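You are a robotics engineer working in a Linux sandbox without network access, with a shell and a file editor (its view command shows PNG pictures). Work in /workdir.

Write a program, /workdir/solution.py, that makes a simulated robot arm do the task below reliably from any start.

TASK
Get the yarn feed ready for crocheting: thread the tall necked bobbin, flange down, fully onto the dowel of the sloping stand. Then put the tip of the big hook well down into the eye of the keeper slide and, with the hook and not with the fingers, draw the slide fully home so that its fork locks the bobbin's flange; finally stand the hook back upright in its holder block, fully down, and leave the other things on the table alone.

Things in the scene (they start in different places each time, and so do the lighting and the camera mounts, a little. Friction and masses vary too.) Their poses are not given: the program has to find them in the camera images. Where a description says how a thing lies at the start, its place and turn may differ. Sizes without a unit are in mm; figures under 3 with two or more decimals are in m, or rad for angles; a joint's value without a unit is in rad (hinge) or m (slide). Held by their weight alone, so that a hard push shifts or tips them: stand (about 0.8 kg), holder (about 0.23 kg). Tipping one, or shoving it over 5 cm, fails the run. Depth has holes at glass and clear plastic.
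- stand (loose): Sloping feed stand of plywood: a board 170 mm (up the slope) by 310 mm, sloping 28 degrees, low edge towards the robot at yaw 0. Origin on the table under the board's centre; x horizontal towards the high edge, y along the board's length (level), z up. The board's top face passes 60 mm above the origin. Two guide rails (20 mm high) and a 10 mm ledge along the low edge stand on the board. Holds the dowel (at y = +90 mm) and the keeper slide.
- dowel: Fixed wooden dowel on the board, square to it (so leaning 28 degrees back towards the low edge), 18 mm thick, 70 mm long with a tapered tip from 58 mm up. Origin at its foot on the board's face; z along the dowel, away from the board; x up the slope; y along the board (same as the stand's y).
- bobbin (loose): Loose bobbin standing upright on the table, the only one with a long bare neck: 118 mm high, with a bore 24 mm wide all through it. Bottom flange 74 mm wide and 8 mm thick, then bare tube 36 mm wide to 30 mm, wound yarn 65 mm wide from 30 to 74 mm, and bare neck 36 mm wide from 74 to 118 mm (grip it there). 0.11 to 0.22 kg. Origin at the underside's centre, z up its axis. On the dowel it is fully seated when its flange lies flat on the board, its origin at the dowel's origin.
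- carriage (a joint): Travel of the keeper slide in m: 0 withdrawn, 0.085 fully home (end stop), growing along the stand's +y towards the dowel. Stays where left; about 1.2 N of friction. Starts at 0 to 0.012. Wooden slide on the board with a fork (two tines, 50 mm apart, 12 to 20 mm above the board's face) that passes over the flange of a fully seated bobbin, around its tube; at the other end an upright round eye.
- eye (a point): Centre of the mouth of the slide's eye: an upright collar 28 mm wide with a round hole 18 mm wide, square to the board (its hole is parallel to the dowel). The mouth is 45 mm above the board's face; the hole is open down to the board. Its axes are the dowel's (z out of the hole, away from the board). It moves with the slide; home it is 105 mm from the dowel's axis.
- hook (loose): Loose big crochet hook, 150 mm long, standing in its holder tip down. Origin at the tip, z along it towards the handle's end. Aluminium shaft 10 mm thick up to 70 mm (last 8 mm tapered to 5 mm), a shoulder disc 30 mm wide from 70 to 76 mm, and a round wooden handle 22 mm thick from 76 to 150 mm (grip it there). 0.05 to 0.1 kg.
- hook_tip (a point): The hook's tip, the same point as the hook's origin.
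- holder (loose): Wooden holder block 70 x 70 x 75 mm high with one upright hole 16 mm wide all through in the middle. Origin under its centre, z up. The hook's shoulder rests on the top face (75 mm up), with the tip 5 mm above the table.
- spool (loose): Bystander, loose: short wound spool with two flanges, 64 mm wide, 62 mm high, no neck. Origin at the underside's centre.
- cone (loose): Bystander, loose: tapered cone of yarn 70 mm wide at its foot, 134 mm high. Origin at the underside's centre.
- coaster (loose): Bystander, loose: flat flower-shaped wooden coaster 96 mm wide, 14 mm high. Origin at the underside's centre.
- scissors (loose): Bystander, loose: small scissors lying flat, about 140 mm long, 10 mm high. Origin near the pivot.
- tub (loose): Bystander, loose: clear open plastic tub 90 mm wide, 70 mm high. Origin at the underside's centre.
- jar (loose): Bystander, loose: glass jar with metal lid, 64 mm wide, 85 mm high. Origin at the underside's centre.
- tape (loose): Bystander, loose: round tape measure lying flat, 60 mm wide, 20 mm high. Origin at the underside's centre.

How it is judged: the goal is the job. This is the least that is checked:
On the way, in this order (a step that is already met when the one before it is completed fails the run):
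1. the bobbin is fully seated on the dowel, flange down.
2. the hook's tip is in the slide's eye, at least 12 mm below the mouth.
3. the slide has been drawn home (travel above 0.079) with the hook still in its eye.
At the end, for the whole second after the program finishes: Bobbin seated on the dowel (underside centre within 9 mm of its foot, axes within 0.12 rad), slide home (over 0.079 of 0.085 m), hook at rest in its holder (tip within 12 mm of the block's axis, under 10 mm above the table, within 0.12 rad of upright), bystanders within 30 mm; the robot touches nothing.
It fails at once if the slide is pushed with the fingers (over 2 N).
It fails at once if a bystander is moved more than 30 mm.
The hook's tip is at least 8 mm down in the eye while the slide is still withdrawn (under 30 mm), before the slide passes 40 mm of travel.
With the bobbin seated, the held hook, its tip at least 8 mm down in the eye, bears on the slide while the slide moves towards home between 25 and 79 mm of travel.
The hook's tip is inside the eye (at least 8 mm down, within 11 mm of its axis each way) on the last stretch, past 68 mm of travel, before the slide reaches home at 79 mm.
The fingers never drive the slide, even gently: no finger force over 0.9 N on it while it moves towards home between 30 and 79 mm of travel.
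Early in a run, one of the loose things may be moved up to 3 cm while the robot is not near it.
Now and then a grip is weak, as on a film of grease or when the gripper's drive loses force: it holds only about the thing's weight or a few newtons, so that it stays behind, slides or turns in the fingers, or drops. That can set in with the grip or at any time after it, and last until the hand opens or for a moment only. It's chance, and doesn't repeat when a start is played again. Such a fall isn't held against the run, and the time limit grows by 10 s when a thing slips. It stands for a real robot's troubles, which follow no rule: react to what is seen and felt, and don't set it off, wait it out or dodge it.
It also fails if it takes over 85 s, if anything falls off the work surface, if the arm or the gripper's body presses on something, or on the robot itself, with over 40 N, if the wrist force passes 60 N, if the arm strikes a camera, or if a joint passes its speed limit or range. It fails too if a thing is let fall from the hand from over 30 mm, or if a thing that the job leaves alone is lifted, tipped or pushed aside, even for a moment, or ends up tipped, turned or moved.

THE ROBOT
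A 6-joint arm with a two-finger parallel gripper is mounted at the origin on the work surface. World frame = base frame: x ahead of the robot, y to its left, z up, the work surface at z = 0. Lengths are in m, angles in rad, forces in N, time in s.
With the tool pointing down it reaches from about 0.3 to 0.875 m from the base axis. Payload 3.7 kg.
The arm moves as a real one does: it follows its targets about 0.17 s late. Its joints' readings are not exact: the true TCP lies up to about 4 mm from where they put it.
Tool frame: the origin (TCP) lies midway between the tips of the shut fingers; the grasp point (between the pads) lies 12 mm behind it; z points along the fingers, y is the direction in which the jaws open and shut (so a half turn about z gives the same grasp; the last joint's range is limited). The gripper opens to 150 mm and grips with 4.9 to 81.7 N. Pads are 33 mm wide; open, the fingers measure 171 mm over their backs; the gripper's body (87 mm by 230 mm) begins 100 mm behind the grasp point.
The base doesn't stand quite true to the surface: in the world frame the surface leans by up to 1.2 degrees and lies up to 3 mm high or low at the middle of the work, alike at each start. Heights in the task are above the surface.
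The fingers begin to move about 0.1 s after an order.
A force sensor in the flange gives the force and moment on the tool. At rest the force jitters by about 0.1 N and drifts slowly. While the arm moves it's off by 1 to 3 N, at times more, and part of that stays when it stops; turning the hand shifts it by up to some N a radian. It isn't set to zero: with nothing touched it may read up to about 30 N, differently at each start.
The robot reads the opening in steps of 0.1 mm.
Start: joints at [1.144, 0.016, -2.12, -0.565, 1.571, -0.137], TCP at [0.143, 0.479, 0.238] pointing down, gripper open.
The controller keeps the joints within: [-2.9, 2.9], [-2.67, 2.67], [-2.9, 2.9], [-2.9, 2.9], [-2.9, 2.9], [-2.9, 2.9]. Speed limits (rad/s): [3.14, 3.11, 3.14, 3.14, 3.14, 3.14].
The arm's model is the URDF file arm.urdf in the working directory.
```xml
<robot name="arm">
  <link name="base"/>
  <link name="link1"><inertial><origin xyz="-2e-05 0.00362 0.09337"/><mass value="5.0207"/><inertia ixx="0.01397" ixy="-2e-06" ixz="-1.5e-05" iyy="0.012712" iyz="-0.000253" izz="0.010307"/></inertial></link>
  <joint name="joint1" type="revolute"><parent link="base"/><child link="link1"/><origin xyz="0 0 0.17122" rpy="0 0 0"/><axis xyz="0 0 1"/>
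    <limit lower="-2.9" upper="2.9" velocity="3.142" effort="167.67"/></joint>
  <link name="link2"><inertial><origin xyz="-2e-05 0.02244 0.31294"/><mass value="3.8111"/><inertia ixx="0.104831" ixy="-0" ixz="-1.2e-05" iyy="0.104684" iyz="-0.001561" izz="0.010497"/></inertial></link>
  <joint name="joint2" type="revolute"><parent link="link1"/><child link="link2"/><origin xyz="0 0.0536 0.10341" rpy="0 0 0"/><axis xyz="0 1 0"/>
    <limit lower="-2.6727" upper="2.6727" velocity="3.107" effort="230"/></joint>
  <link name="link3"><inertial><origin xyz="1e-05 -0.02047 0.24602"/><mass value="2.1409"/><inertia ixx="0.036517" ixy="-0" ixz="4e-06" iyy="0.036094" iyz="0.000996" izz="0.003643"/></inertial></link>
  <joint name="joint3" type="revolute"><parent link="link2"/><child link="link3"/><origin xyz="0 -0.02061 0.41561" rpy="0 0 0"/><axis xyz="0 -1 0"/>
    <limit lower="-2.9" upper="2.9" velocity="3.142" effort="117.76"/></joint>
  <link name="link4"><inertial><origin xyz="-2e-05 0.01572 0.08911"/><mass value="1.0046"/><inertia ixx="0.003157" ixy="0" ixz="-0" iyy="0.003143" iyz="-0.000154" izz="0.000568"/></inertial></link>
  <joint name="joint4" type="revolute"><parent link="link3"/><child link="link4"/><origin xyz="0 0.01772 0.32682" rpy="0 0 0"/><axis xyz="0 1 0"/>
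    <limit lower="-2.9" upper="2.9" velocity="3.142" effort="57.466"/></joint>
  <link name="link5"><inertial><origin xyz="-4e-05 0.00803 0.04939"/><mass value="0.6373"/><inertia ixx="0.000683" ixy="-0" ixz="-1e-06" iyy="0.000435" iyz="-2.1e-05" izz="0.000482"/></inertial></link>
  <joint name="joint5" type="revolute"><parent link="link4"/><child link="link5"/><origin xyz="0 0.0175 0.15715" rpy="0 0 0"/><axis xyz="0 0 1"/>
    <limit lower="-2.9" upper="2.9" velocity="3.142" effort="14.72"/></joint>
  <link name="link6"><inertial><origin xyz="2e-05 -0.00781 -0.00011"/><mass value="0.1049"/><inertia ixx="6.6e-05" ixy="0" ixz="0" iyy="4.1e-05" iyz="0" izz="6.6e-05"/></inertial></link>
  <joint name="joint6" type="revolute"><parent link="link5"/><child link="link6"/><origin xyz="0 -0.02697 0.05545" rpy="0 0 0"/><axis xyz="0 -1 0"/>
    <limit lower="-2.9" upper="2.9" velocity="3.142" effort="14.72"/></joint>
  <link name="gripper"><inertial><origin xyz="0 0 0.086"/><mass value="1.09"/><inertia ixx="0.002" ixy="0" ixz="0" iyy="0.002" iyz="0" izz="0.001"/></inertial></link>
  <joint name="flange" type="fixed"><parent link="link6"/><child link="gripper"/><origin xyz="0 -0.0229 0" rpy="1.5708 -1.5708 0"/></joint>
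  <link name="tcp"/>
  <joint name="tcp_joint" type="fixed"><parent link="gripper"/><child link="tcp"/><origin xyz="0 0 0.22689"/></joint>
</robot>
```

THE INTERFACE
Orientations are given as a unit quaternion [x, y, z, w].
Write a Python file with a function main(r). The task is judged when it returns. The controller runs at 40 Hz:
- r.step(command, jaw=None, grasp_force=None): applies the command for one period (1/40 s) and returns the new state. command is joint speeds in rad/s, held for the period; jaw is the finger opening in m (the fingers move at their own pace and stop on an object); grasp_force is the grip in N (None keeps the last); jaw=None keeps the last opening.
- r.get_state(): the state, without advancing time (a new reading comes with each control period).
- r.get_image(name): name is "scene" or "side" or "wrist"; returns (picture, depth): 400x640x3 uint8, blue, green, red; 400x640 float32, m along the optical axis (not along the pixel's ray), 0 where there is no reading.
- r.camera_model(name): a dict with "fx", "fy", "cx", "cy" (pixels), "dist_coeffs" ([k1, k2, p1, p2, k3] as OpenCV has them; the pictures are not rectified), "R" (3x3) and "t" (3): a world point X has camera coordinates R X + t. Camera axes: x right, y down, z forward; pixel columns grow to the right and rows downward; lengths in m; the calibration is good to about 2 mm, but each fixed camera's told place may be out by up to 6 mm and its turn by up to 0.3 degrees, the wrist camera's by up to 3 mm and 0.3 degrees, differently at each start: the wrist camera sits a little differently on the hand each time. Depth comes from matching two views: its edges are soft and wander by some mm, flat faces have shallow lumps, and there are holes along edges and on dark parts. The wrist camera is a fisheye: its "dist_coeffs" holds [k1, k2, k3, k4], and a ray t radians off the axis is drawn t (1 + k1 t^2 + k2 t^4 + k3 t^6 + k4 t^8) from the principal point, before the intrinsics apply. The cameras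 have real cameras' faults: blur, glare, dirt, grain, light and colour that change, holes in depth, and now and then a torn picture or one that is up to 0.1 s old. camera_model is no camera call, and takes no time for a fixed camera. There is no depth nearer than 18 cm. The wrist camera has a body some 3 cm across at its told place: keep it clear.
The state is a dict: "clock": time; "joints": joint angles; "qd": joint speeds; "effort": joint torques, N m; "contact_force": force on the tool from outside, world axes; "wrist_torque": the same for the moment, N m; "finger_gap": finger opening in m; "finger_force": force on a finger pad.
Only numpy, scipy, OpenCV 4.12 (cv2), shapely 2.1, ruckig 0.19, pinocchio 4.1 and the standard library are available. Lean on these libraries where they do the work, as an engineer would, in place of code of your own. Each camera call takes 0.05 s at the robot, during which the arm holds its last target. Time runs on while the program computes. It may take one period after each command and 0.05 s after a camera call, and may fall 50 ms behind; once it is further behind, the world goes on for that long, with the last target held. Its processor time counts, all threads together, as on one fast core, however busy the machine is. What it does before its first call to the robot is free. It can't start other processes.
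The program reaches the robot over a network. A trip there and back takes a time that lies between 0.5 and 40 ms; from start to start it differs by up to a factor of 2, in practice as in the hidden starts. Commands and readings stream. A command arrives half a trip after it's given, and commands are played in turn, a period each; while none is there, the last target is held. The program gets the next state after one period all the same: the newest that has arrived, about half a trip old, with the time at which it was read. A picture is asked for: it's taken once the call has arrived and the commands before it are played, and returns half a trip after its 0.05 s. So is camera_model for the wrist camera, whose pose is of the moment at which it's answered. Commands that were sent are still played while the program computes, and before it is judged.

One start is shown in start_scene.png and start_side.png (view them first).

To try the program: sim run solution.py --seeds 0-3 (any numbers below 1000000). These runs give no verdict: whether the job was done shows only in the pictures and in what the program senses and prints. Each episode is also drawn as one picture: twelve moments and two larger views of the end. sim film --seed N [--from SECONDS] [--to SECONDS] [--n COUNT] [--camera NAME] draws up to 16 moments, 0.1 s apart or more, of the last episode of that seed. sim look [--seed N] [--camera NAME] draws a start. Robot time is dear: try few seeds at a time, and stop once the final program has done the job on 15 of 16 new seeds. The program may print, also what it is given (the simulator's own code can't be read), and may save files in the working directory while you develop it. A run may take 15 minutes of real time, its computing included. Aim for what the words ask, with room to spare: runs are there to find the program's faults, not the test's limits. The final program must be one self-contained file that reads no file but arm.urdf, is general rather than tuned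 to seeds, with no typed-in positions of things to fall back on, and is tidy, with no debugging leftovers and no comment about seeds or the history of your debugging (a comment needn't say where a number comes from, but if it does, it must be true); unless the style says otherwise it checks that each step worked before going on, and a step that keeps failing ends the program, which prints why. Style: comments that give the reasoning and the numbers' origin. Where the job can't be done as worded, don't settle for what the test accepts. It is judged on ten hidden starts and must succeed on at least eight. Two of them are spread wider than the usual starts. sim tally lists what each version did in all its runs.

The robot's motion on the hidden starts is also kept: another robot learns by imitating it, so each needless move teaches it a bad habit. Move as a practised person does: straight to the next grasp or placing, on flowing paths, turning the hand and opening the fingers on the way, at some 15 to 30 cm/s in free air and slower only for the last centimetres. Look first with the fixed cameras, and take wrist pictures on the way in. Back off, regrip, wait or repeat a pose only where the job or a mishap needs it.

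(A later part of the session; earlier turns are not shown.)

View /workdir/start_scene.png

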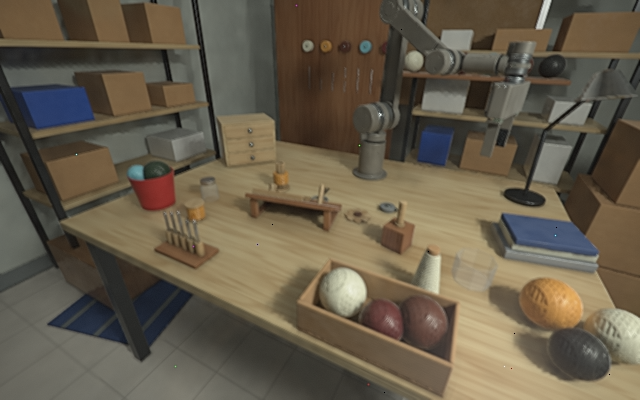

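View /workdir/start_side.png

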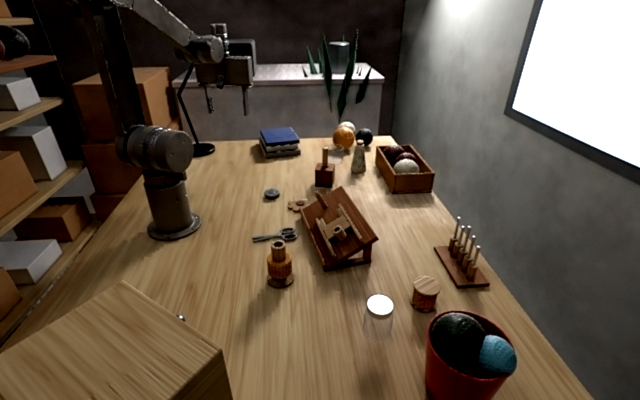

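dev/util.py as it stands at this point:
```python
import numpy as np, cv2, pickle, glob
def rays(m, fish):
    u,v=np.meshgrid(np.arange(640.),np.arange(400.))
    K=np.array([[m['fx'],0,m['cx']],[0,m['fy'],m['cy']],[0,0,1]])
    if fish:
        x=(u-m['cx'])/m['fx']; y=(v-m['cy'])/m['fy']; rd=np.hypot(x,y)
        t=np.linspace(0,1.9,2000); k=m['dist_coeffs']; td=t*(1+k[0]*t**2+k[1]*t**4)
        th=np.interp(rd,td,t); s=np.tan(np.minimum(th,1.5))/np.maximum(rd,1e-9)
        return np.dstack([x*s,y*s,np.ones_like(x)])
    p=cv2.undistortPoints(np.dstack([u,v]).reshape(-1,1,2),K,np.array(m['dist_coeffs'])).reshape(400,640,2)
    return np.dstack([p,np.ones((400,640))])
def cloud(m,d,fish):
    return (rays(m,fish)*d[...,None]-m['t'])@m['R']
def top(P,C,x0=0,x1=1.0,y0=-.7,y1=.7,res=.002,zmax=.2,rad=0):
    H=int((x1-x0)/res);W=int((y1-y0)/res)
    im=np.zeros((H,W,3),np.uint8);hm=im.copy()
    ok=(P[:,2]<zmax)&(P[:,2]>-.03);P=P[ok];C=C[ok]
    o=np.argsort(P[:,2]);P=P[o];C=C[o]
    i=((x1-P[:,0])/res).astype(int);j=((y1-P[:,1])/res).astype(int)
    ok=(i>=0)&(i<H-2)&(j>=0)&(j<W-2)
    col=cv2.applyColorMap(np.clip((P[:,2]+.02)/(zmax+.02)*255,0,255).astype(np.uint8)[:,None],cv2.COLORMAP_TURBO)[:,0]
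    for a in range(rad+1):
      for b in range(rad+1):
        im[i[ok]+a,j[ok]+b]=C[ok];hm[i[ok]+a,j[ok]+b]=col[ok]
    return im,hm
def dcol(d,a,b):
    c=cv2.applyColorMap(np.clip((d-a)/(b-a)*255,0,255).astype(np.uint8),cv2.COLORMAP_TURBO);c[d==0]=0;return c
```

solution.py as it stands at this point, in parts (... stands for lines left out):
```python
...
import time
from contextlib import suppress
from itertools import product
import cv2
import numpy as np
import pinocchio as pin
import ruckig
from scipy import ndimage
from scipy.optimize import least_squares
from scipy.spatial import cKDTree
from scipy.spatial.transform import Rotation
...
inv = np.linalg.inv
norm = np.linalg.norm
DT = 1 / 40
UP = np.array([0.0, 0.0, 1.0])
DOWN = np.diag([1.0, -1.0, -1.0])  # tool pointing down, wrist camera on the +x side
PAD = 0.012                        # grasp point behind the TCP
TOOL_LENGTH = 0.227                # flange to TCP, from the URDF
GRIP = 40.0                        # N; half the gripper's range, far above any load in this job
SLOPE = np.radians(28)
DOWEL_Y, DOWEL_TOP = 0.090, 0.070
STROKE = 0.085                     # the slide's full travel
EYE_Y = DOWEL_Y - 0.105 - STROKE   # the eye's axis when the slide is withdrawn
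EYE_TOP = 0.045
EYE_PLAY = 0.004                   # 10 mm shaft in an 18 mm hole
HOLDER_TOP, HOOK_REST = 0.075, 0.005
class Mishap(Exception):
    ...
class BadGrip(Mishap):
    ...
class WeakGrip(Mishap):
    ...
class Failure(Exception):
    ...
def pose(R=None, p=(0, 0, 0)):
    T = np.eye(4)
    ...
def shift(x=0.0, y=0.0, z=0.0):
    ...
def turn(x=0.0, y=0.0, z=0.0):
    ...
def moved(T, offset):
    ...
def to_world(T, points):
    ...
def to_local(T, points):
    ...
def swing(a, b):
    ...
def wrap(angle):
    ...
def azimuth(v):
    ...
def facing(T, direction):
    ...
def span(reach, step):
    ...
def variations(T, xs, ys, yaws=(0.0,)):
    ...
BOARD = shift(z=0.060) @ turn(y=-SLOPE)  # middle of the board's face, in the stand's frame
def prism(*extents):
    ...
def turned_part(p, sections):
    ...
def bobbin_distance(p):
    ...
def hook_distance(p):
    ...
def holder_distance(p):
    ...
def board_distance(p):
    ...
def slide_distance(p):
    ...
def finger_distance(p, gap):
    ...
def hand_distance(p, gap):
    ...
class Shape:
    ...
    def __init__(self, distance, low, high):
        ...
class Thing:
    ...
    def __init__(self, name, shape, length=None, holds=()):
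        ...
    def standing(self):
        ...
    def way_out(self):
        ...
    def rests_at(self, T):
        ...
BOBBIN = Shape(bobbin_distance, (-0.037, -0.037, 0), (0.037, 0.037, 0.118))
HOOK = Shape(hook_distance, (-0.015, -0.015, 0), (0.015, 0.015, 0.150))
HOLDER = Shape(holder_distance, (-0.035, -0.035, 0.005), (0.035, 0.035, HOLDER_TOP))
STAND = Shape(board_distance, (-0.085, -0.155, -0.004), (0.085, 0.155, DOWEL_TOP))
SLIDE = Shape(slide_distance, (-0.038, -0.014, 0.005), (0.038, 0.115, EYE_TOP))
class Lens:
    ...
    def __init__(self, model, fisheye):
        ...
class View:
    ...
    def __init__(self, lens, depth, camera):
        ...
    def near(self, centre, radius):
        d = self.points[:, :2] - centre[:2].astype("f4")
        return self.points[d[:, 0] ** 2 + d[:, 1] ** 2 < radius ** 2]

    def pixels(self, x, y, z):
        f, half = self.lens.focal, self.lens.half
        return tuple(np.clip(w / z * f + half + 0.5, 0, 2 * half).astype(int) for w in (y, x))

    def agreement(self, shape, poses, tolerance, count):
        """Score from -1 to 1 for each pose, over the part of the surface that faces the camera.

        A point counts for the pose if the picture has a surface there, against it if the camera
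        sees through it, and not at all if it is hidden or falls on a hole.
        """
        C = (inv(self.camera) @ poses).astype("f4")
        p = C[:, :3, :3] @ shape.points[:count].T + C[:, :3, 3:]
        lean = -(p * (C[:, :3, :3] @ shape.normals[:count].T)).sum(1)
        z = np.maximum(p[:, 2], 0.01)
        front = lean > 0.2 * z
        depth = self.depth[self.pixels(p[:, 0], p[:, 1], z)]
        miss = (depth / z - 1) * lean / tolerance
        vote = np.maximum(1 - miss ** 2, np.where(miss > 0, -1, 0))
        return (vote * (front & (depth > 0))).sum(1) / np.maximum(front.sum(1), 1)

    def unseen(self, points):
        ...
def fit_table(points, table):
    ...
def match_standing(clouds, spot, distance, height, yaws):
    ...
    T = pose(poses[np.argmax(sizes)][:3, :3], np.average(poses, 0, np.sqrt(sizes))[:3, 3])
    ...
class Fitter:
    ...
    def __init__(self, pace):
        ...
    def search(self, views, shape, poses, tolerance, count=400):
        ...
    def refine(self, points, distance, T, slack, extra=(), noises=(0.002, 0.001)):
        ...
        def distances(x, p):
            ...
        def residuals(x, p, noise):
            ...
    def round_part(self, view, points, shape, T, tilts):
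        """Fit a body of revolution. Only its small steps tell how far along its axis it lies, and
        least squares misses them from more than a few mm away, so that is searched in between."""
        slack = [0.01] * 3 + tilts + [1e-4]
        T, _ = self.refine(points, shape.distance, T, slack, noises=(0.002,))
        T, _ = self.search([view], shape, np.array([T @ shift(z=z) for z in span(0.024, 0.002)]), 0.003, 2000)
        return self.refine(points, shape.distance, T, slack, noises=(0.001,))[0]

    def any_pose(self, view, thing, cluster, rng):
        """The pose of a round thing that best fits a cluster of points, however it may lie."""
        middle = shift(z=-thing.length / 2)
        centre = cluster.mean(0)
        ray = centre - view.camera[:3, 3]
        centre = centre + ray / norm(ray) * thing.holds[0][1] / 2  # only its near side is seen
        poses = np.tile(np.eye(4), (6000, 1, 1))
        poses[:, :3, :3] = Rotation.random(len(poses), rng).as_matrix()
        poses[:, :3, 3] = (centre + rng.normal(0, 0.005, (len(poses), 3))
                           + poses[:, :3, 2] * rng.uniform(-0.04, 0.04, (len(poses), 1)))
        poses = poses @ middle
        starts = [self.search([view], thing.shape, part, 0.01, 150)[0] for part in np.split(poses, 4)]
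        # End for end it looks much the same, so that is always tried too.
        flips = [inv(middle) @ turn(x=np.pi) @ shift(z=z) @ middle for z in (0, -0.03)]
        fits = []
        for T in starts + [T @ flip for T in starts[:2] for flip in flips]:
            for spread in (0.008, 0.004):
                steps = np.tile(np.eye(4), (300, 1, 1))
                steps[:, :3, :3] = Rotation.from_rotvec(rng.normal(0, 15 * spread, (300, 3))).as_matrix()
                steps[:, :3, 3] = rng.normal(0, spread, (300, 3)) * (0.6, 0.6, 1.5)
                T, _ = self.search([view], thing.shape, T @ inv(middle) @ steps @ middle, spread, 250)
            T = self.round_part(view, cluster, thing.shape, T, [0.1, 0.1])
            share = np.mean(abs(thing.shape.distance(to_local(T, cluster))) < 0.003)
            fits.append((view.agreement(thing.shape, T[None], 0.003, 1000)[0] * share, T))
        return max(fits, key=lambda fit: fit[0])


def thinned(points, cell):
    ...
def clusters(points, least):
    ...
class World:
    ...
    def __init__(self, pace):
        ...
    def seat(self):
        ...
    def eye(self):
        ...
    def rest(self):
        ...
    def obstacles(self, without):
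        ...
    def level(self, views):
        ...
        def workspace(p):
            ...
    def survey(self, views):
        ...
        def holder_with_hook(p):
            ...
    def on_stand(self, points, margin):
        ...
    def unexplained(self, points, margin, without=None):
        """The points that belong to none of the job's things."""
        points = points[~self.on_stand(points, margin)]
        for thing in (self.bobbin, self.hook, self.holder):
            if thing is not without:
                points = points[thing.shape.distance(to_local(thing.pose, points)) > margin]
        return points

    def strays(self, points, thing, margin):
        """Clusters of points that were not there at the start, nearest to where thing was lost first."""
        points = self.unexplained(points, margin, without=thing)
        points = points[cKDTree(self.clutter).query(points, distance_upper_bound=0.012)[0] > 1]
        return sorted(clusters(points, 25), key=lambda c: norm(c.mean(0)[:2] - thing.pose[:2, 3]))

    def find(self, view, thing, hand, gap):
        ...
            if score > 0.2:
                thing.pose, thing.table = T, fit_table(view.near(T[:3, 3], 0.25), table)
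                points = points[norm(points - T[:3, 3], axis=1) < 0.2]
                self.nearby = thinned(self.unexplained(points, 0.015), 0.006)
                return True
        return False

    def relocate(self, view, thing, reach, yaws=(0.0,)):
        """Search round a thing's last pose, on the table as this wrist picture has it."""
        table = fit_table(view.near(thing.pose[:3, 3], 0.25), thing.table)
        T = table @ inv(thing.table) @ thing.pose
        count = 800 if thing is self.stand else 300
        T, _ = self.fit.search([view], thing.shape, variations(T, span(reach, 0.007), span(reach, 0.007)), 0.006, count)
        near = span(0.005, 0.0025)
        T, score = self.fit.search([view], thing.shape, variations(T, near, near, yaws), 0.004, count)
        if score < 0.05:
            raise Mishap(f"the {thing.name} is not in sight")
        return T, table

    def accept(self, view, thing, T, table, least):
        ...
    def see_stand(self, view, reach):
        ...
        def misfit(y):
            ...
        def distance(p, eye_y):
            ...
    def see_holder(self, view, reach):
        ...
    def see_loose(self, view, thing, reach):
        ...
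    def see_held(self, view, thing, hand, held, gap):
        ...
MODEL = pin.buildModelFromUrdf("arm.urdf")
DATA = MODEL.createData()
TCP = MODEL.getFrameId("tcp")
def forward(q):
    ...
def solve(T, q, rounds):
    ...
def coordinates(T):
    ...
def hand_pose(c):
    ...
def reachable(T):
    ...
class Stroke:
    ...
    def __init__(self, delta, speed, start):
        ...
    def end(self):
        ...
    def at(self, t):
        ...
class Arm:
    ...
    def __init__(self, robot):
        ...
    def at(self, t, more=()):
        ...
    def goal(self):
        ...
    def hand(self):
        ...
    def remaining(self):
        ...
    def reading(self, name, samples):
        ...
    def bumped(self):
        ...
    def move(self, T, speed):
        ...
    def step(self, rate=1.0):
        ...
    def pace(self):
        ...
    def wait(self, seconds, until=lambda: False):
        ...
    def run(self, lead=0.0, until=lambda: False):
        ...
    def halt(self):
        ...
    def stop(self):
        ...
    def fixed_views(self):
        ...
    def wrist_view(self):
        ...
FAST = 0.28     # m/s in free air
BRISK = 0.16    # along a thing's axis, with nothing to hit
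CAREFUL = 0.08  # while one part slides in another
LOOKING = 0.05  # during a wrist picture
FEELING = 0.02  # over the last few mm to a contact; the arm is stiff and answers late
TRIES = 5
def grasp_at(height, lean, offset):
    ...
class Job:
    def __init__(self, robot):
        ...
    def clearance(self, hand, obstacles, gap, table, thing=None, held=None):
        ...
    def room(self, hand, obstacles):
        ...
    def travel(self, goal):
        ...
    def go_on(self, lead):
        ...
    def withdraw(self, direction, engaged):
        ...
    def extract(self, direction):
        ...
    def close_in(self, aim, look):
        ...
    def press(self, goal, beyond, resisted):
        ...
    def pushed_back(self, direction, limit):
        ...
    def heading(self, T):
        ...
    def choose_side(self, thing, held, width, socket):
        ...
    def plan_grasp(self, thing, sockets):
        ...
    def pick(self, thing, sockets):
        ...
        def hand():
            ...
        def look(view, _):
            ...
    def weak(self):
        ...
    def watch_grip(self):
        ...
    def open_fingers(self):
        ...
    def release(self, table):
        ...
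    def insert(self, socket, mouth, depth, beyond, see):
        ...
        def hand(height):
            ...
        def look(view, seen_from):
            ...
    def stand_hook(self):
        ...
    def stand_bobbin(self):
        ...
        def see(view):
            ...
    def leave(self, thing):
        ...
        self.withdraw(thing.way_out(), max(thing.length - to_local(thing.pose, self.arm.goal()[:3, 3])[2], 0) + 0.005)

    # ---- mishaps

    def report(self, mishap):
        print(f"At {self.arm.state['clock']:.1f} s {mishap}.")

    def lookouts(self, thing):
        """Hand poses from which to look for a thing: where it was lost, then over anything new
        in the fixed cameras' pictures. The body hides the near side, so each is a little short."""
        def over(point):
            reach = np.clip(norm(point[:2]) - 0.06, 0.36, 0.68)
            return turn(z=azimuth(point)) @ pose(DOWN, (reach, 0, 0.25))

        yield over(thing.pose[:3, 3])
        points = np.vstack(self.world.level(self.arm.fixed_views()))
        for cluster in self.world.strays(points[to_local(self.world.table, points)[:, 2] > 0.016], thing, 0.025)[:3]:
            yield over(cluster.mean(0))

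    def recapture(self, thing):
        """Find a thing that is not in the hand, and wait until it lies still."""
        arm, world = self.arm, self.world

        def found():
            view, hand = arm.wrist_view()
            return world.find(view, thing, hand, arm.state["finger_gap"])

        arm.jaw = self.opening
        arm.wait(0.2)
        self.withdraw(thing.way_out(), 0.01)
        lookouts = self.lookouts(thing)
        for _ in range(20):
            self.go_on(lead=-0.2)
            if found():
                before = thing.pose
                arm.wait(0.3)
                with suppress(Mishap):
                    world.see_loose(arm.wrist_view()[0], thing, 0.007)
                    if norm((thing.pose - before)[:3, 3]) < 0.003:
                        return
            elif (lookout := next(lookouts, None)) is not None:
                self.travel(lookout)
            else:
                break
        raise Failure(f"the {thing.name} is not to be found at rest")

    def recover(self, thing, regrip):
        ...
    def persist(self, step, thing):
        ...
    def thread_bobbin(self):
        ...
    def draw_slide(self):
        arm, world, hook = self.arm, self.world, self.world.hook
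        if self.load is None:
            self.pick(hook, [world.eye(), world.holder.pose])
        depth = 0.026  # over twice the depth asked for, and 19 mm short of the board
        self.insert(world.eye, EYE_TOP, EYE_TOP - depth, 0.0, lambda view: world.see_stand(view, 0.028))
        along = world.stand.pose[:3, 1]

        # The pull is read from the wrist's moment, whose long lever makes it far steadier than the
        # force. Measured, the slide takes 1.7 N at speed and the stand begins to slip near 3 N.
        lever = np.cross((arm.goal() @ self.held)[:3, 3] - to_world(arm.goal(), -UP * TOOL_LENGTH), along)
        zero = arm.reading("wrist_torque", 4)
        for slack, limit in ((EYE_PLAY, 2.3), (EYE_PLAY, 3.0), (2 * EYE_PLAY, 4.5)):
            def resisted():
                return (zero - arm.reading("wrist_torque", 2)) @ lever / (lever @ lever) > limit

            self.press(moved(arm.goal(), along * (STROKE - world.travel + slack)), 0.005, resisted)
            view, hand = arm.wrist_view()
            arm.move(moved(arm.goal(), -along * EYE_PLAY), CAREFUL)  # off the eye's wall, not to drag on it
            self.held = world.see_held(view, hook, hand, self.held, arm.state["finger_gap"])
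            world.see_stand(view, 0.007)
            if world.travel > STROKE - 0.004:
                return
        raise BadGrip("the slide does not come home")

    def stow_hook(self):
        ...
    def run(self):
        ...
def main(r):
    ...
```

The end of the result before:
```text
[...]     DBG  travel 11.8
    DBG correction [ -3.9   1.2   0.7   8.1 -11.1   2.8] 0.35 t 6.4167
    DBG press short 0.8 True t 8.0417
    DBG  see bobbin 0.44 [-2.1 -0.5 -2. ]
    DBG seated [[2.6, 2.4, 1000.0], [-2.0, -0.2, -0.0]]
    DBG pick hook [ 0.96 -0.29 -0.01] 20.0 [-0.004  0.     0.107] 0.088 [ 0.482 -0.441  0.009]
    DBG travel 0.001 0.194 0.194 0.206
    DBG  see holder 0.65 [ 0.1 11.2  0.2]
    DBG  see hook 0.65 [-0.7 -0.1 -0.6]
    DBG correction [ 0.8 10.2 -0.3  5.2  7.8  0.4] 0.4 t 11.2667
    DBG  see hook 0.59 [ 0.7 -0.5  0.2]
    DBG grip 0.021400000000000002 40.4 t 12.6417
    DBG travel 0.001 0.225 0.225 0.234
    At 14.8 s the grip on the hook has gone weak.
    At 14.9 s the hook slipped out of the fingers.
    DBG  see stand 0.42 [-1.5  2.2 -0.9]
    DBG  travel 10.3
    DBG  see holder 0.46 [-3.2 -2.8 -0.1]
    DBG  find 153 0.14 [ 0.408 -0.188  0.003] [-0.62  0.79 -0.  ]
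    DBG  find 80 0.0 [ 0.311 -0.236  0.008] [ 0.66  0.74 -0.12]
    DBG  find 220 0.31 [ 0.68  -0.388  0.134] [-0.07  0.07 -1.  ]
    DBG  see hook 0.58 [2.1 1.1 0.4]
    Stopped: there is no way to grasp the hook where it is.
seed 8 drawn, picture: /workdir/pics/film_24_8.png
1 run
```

```bash
cd /workdir; python3 - <<'E'
import sys; sys.path.insert(0,'dev')
from util import *
d=pickle.load(open('data/run_2154502208.pkl','rb'));im,dp=d['pics'][-2][1]
sl=np.s_[70:260,180:460]
cv2.imwrite('pics/a.png',np.hstack([cv2.resize(im[sl],None,fx=3,fy=3,interpolation=cv2.INTER_CUBIC),cv2.resize(dcol(dp,.3,.55)[sl],None,fx=3,fy=3,interpolation=0)]))
E
grep -n "^class \|^def \|    def " solution.py | awk -F'def |class ' '{print $2}' | cut -d'(' -f1 | sort | uniq -d; grep -c '^$' solution.py; grep -n "^class \|^# ---" solution.py
```

View /workdir/pics/a.png

```text
__init__
at
hand
look
run
231
43:class Mishap(Exception):
47:class BadGrip(Mishap):
51:class WeakGrip(Mishap):
55:class Failure(Exception):
59:# ---------------------------------------------------------------------------------- geometry
124:# ------------------------------------------------------- shapes, as signed distance functions
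188:class Shape:
201:class Thing:
230:# ------------------------------------------------------------------------------------ vision
232:class Lens:
248:class View:
323:class Fitter:
421:class World:
650:# ------------------------------------------------------------------------------------ motion
697:class Stroke:
718:class Arm:
814:# --------------------------------------------------------------------------------------- job
829:class Job:
```

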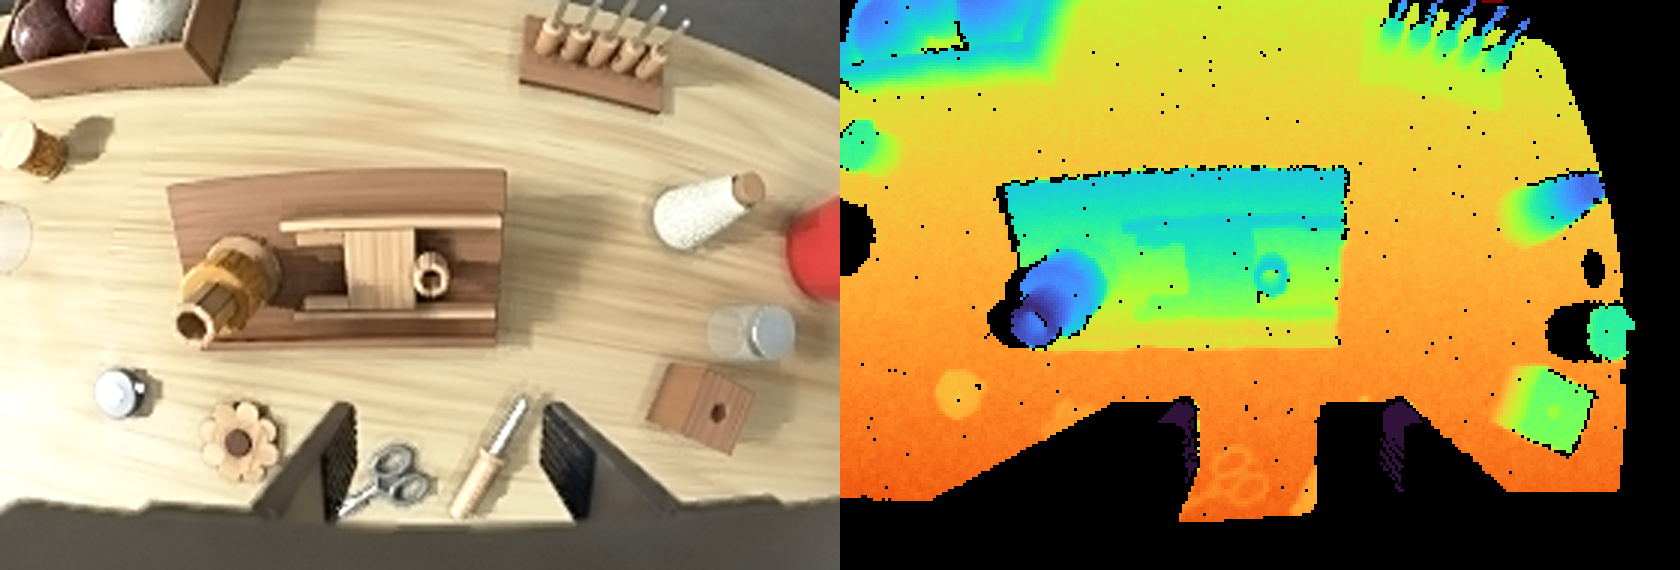

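```bash
cd /workdir; python3 - <<'E'
s=open('solution.py').read()
def rep(a,b):
    global s
    assert s.count(a)>=1,a
    s=s.replace(a,b)
def between(a,b,new):
    global s
    i=s.index(a);j=s.index(b,i);s=s[:i]+new+s[j:]
rep("def agreement(self, shape, poses, tolerance, count):","def agreement(self, shape, poses, tolerance, count, penalty=1):")
rep("np.where(miss > 0, -1, 0))","np.where(miss > 0, -penalty, 0))")
rep("Score from -1 to 1 for each pose","Score (at most 1) for each pose")
rep("def any_pose(self, view, thing, cluster, rng):","def any_pose(self, view, thing, cluster, surroundings, rng):")
rep('''        """The pose of a round thing that best fits a cluster of points, however it may lie."""''','''        """Score and pose of a round thing on a cluster of points, however it may lie.

        The score is strict, lest a bystander be taken for it: parts that are not there weigh
        heavily, and so do surroundings that touch the shape without being on it.
        """''')
between("            share = np.mean(abs(thing","        return max(fits",'''            distances = abs(thing.shape.distance(to_local(T, surroundings)))
            share = (distances < 0.003).sum() / max((distances < 0.02).sum(), len(cluster))
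            fits.append((view.agreement(thing.shape, T[None], 0.003, 1000, penalty=3)[0] * share, T))
''')
between("    def strays(","    def relocate(",'''    def strays(self, points, thing):
        """Clusters among points that are not clutter, nearest to where a thing was lost first."""
        # Clutter was seen from two sides only, so whatever is under its points counts as clutter too.
        solid = np.vstack([self.clutter * (1, 1, share) for share in np.linspace(0.1, 1, 10)])
        points = points[cKDTree(solid).query(points, distance_upper_bound=0.012)[0] > 1]
        return sorted(clusters(points, 25), key=lambda c: norm(c.mean(0)[:2] - thing.pose[:2, 3]))

    def find(self, view, thing, hand, gap):
        """Look for a dropped thing anywhere in a wrist picture; True if it is found."""
        for see in (self.see_stand, self.see_holder):
            with suppress(Mishap):
                see(view, 0.035)
        points = view.near(hand[:3, 3], 0.45)
        table = fit_table(points, self.table)
        height = to_local(table, points)[:, 2]
        points = points[(height > 0.006) & (height < 0.2) & (norm(points[:, :2], axis=1) > 0.2)]
        points = self.unexplained(points[hand_distance(to_local(hand, points), gap) > 0.008], 0.007, without=thing)
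        rng, score, T = np.random.default_rng(0), 0, None
        for cluster in [c for c in self.strays(points, thing) if np.ptp(c, axis=0).max() < 0.25][:6]:
            around = points[norm(points - cluster.mean(0), axis=1) < 0.15]
            fit = self.fit.any_pose(view, thing, cluster, around, rng)
            print("DBG  find", len(cluster), round(fit[0], 2), fit[1][:3, 3].round(3), fit[1][:3, 2].round(2))
            score, T = max((score, T), fit, key=lambda f: f[0])
            if score > 0.3:
                break
        if score < 0.17:
            return False
        thing.pose, thing.table = T, fit_table(view.near(T[:3, 3], 0.25), table)
        self.nearby = thinned(self.unexplained(points[norm(points - T[:3, 3], axis=1) < 0.2], 0.015), 0.006)
        return True

''')
between("    def lookouts(","    def recapture(",'''    def lookouts(self, thing):
        """Hand poses from which to look for a thing: over where it was lost, over anything new in
        the fixed cameras' pictures, and on either side of the stand."""
        world = self.world

        def over(point):
            # Leaning inwards takes the fingers' depth shadow off what is below the hand.
            reach = np.clip(norm(point[:2]) + 0.02, 0.36, 0.62)
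            return turn(z=azimuth(point)) @ shift(x=reach, z=0.24) @ turn(y=0.35) @ pose(DOWN)

        yield over(thing.pose[:3, 3])
        points = world.unexplained(np.vstack(world.level(self.arm.fixed_views())), 0.025, without=thing)
        for cluster in world.strays(points[to_local(world.table, points)[:, 2] > 0.016], thing)[:2]:
            yield over(cluster.mean(0))
        for offset in ((0.15, 0, 0), (-0.1, 0.25, 0), (-0.1, -0.25, 0)):
            yield over(to_world(world.stand.pose, np.array(offset)))

''')
rep('''self.press(moved(arm.goal(), along * (STROKE - world.travel + slack)), 0.005, resisted)''','''# The travel may be misjudged by 3 mm or so either way, so the end stop is felt for.
            self.press(moved(arm.goal(), along * (STROKE - world.travel + slack - 0.002)), 0.008, resisted)''')
open('solution.py','w').write(s)
E
cat > dev/t7.py <<'E'
import sys; sys.path.insert(0,'.')
from solution import *
import pickle,glob,io,contextlib,copy
np.set_printoptions(precision=2,suppress=True,linewidth=220,legacy='1.25')
for f,idx in (('data/run_2154502208.pkl',[-2,2]),('data/run_2154502403.pkl',[4,5,6]),('data/run_2151291896.pkl',[2,6]),('data/run_2151600730.pkl',[2,6])):
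    d=pickle.load(open(f,'rb'));log=d['log']
    L={n:Lens(d['models'][n],n=='wrist') for n in('scene','side','wrist')}
    mount=inv(forward(log[0][2]['joints']))@L['wrist'].pose
    w0=World(lambda:0)
    with contextlib.redirect_stdout(io.StringIO()): w0.survey([View(L[p[0]],p[1][1],L[p[0]].pose) for p in d['pics'][:2]])
    for i in idx:
      p=d['pics'][i];H=forward(p[2]['joints']);v=View(L['wrist'],p[1][1],H@mount)
      for name in('bobbin','hook'):
        w=copy.deepcopy(w0);th=getattr(w,name);w.clutter=w.clutter[:1]
        pts=v.near(H[:3,3],.45);tb=fit_table(pts,w.table);h=to_local(tb,pts)[:,2]
        with contextlib.redirect_stdout(io.StringIO()):
          for see in (w.see_stand,w.see_holder):
            with suppress(Mishap): see(v,.035)
        pts=pts[(h>.006)&(h<.2)];pts=w.unexplained(pts[hand_distance(to_local(H,pts),p[2]['finger_gap'])>.008],.007,without=th)
        o=[];t=time.process_time()
        for c in w.strays(pts,th):
            if np.ptp(c,axis=0).max()>.25: continue
            sc,T=w.fit.any_pose(v,th,c,pts[norm(pts-c.mean(0),axis=1)<.15],np.random.default_rng(0));o.append((round(sc,2),c.mean(0),round(T[2,2],1)))
        print(f[-12:],i,name,sorted(o,key=lambda x:-x[0])[:3],round((time.process_time()-t)/len(o),2))
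E
OMP_NUM_THREADS=1 python3 dev/t7.py
```

```text
54502208.pkl -2 bobbin [(0.36, array([0.53, 0.04, 0.12], dtype=float32), 0.9), (0.05, array([ 0.68, -0.38,  0.07], dtype=float32), 1.0), (0.04, array([0.39, 0.07, 0.01], dtype=float32), 0.1)] 0.12
54502208.pkl -2 hook [(0.25, array([ 0.68, -0.38,  0.07], dtype=float32), 1.0), (0.14, array([0.78, 0.16, 0.04], dtype=float32), 1.0), (0.13, array([ 0.57, -0.47,  0.09], dtype=float32), 0.0)] 0.11
54502208.pkl 2 bobbin [(0.39, array([0.49, 0.38, 0.07], dtype=float32), 1.0), (0.08, array([0.4 , 0.05, 0.01], dtype=float32), 0.3), (0.02, array([0.67, 0.38, 0.05], dtype=float32), -1.0)] 0.11
54502208.pkl 2 hook [(0.41, array([0.4 , 0.05, 0.01], dtype=float32), 0.0), (0.15, array([0.67, 0.38, 0.05], dtype=float32), 0.9), (0.1, array([0.49, 0.38, 0.07], dtype=float32), 1.0)] 0.1
54502403.pkl 4 bobbin [(0.25, array([0.6 , 0.21, 0.04], dtype=float32), -0.1), (0.06, array([0.69, 0.32, 0.07], dtype=float32), 1.0), (0.04, array([0.39, 0.08, 0.01], dtype=float32), -0.1)] 0.11
54502403.pkl 4 hook [(0.24, array([0.69, 0.32, 0.07], dtype=float32), 1.0), (0.02, array([0.6 , 0.21, 0.04], dtype=float32), -0.9), (0.0, array([0.39, 0.08, 0.01], dtype=float32), -0.1)] 0.09
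54502403.pkl 5 bobbin [(0.23, array([0.6 , 0.21, 0.04], dtype=float32), -0.1), (0.09, array([0.39, 0.09, 0.01], dtype=float32), 0.1), (0.06, array([0.69, 0.32, 0.07], dtype=float32), 1.0)] 0.11
54502403.pkl 5 hook [(0.19, array([0.69, 0.32, 0.07], dtype=float32), 1.0), (0.04, array([0.6 , 0.21, 0.04], dtype=float32), -0.9), (0.03, array([0.39, 0.09, 0.01], dtype=float32), 0.0)] 0.1
54502403.pkl 6 bobbin [(0.41, array([0.58, 0.22, 0.05], dtype=float32), -0.1), (0.04, array([0.38, 0.06, 0.01], dtype=float32), 0.3), (0.01, array([0.37, 0.57, 0.04], dtype=float32), 0.4)] 0.14
54502403.pkl 6 hook [(0.3, array([0.68, 0.32, 0.06], dtype=float32), 1.0), (0.07, array([0.37, 0.57, 0.04], dtype=float32), -0.1), (0.05, array([ 0.33, -0.07,  0.01], dtype=float32), -0.0)] 0.13
51291896.pkl 2 bobbin [(0.41, array([ 0.46, -0.24,  0.08], dtype=float32), 1.0), (0.06, array([0.41, 0.08, 0.01], dtype=float32), 0.2), (0.02, array([ 0.41, -0.11,  0.01], dtype=float32), 0.4)] 0.13
51291896.pkl 2 hook [(0.2, array([ 0.64, -0.36,  0.04], dtype=float32), 1.0), (0.13, array([0.41, 0.08, 0.01], dtype=float32), 0.0), (0.13, array([ 0.56, -0.43,  0.08], dtype=float32), 0.1)] 0.14
51291896.pkl 6 bobbin [(0.05, array([0.44, 0.08, 0.01], dtype=float32), 0.3), (0.02, array([0.92, 0.41, 0.  ], dtype=float32), 0.8), (0.01, array([0.69, 0.34, 0.05], dtype=float32), 0.9)] 0.15
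51291896.pkl 6 hook [(0.59, array([0.57, 0.41, 0.13], dtype=float32), 1.0), (0.33, array([0.44, 0.08, 0.01], dtype=float32), 0.0), (0.04, array([0.39, 0.66, 0.06], dtype=float32), -0.0)] 0.13
51600730.pkl 2 bobbin [(0.4, array([ 0.49, -0.23,  0.07], dtype=float32), 1.0), (0.13, array([ 0.83, -0.22,  0.  ], dtype=float32), 0.1), (0.01, array([ 0.36, -0.12,  0.01], dtype=float32), 0.2)] 0.13
51600730.pkl 2 hook [(0.04, array([ 0.36, -0.12,  0.01], dtype=float32), 0.0), (0.03, array([ 0.83, -0.22,  0.  ], dtype=float32), -0.0), (0.03, array([ 0.55, -0.44,  0.08], dtype=float32), 1.0)] 0.12
51600730.pkl 6 bobbin [(0.43, array([0.61, 0.1 , 0.12], dtype=float32), 0.9), (0.05, array([0.37, 0.18, 0.02], dtype=float32), -0.1), (0.02, array([0.65, 0.6 , 0.07], dtype=float32), 0.9)] 0.14
51600730.pkl 6 hook [(0.59, array([0.55, 0.24, 0.13], dtype=float32), 1.0), (0.15, array([0.74, 0.63, 0.03], dtype=float32), 0.9), (0.07, array([0.68, 0.38, 0.05], dtype=float32), 1.0)] 0.12
```

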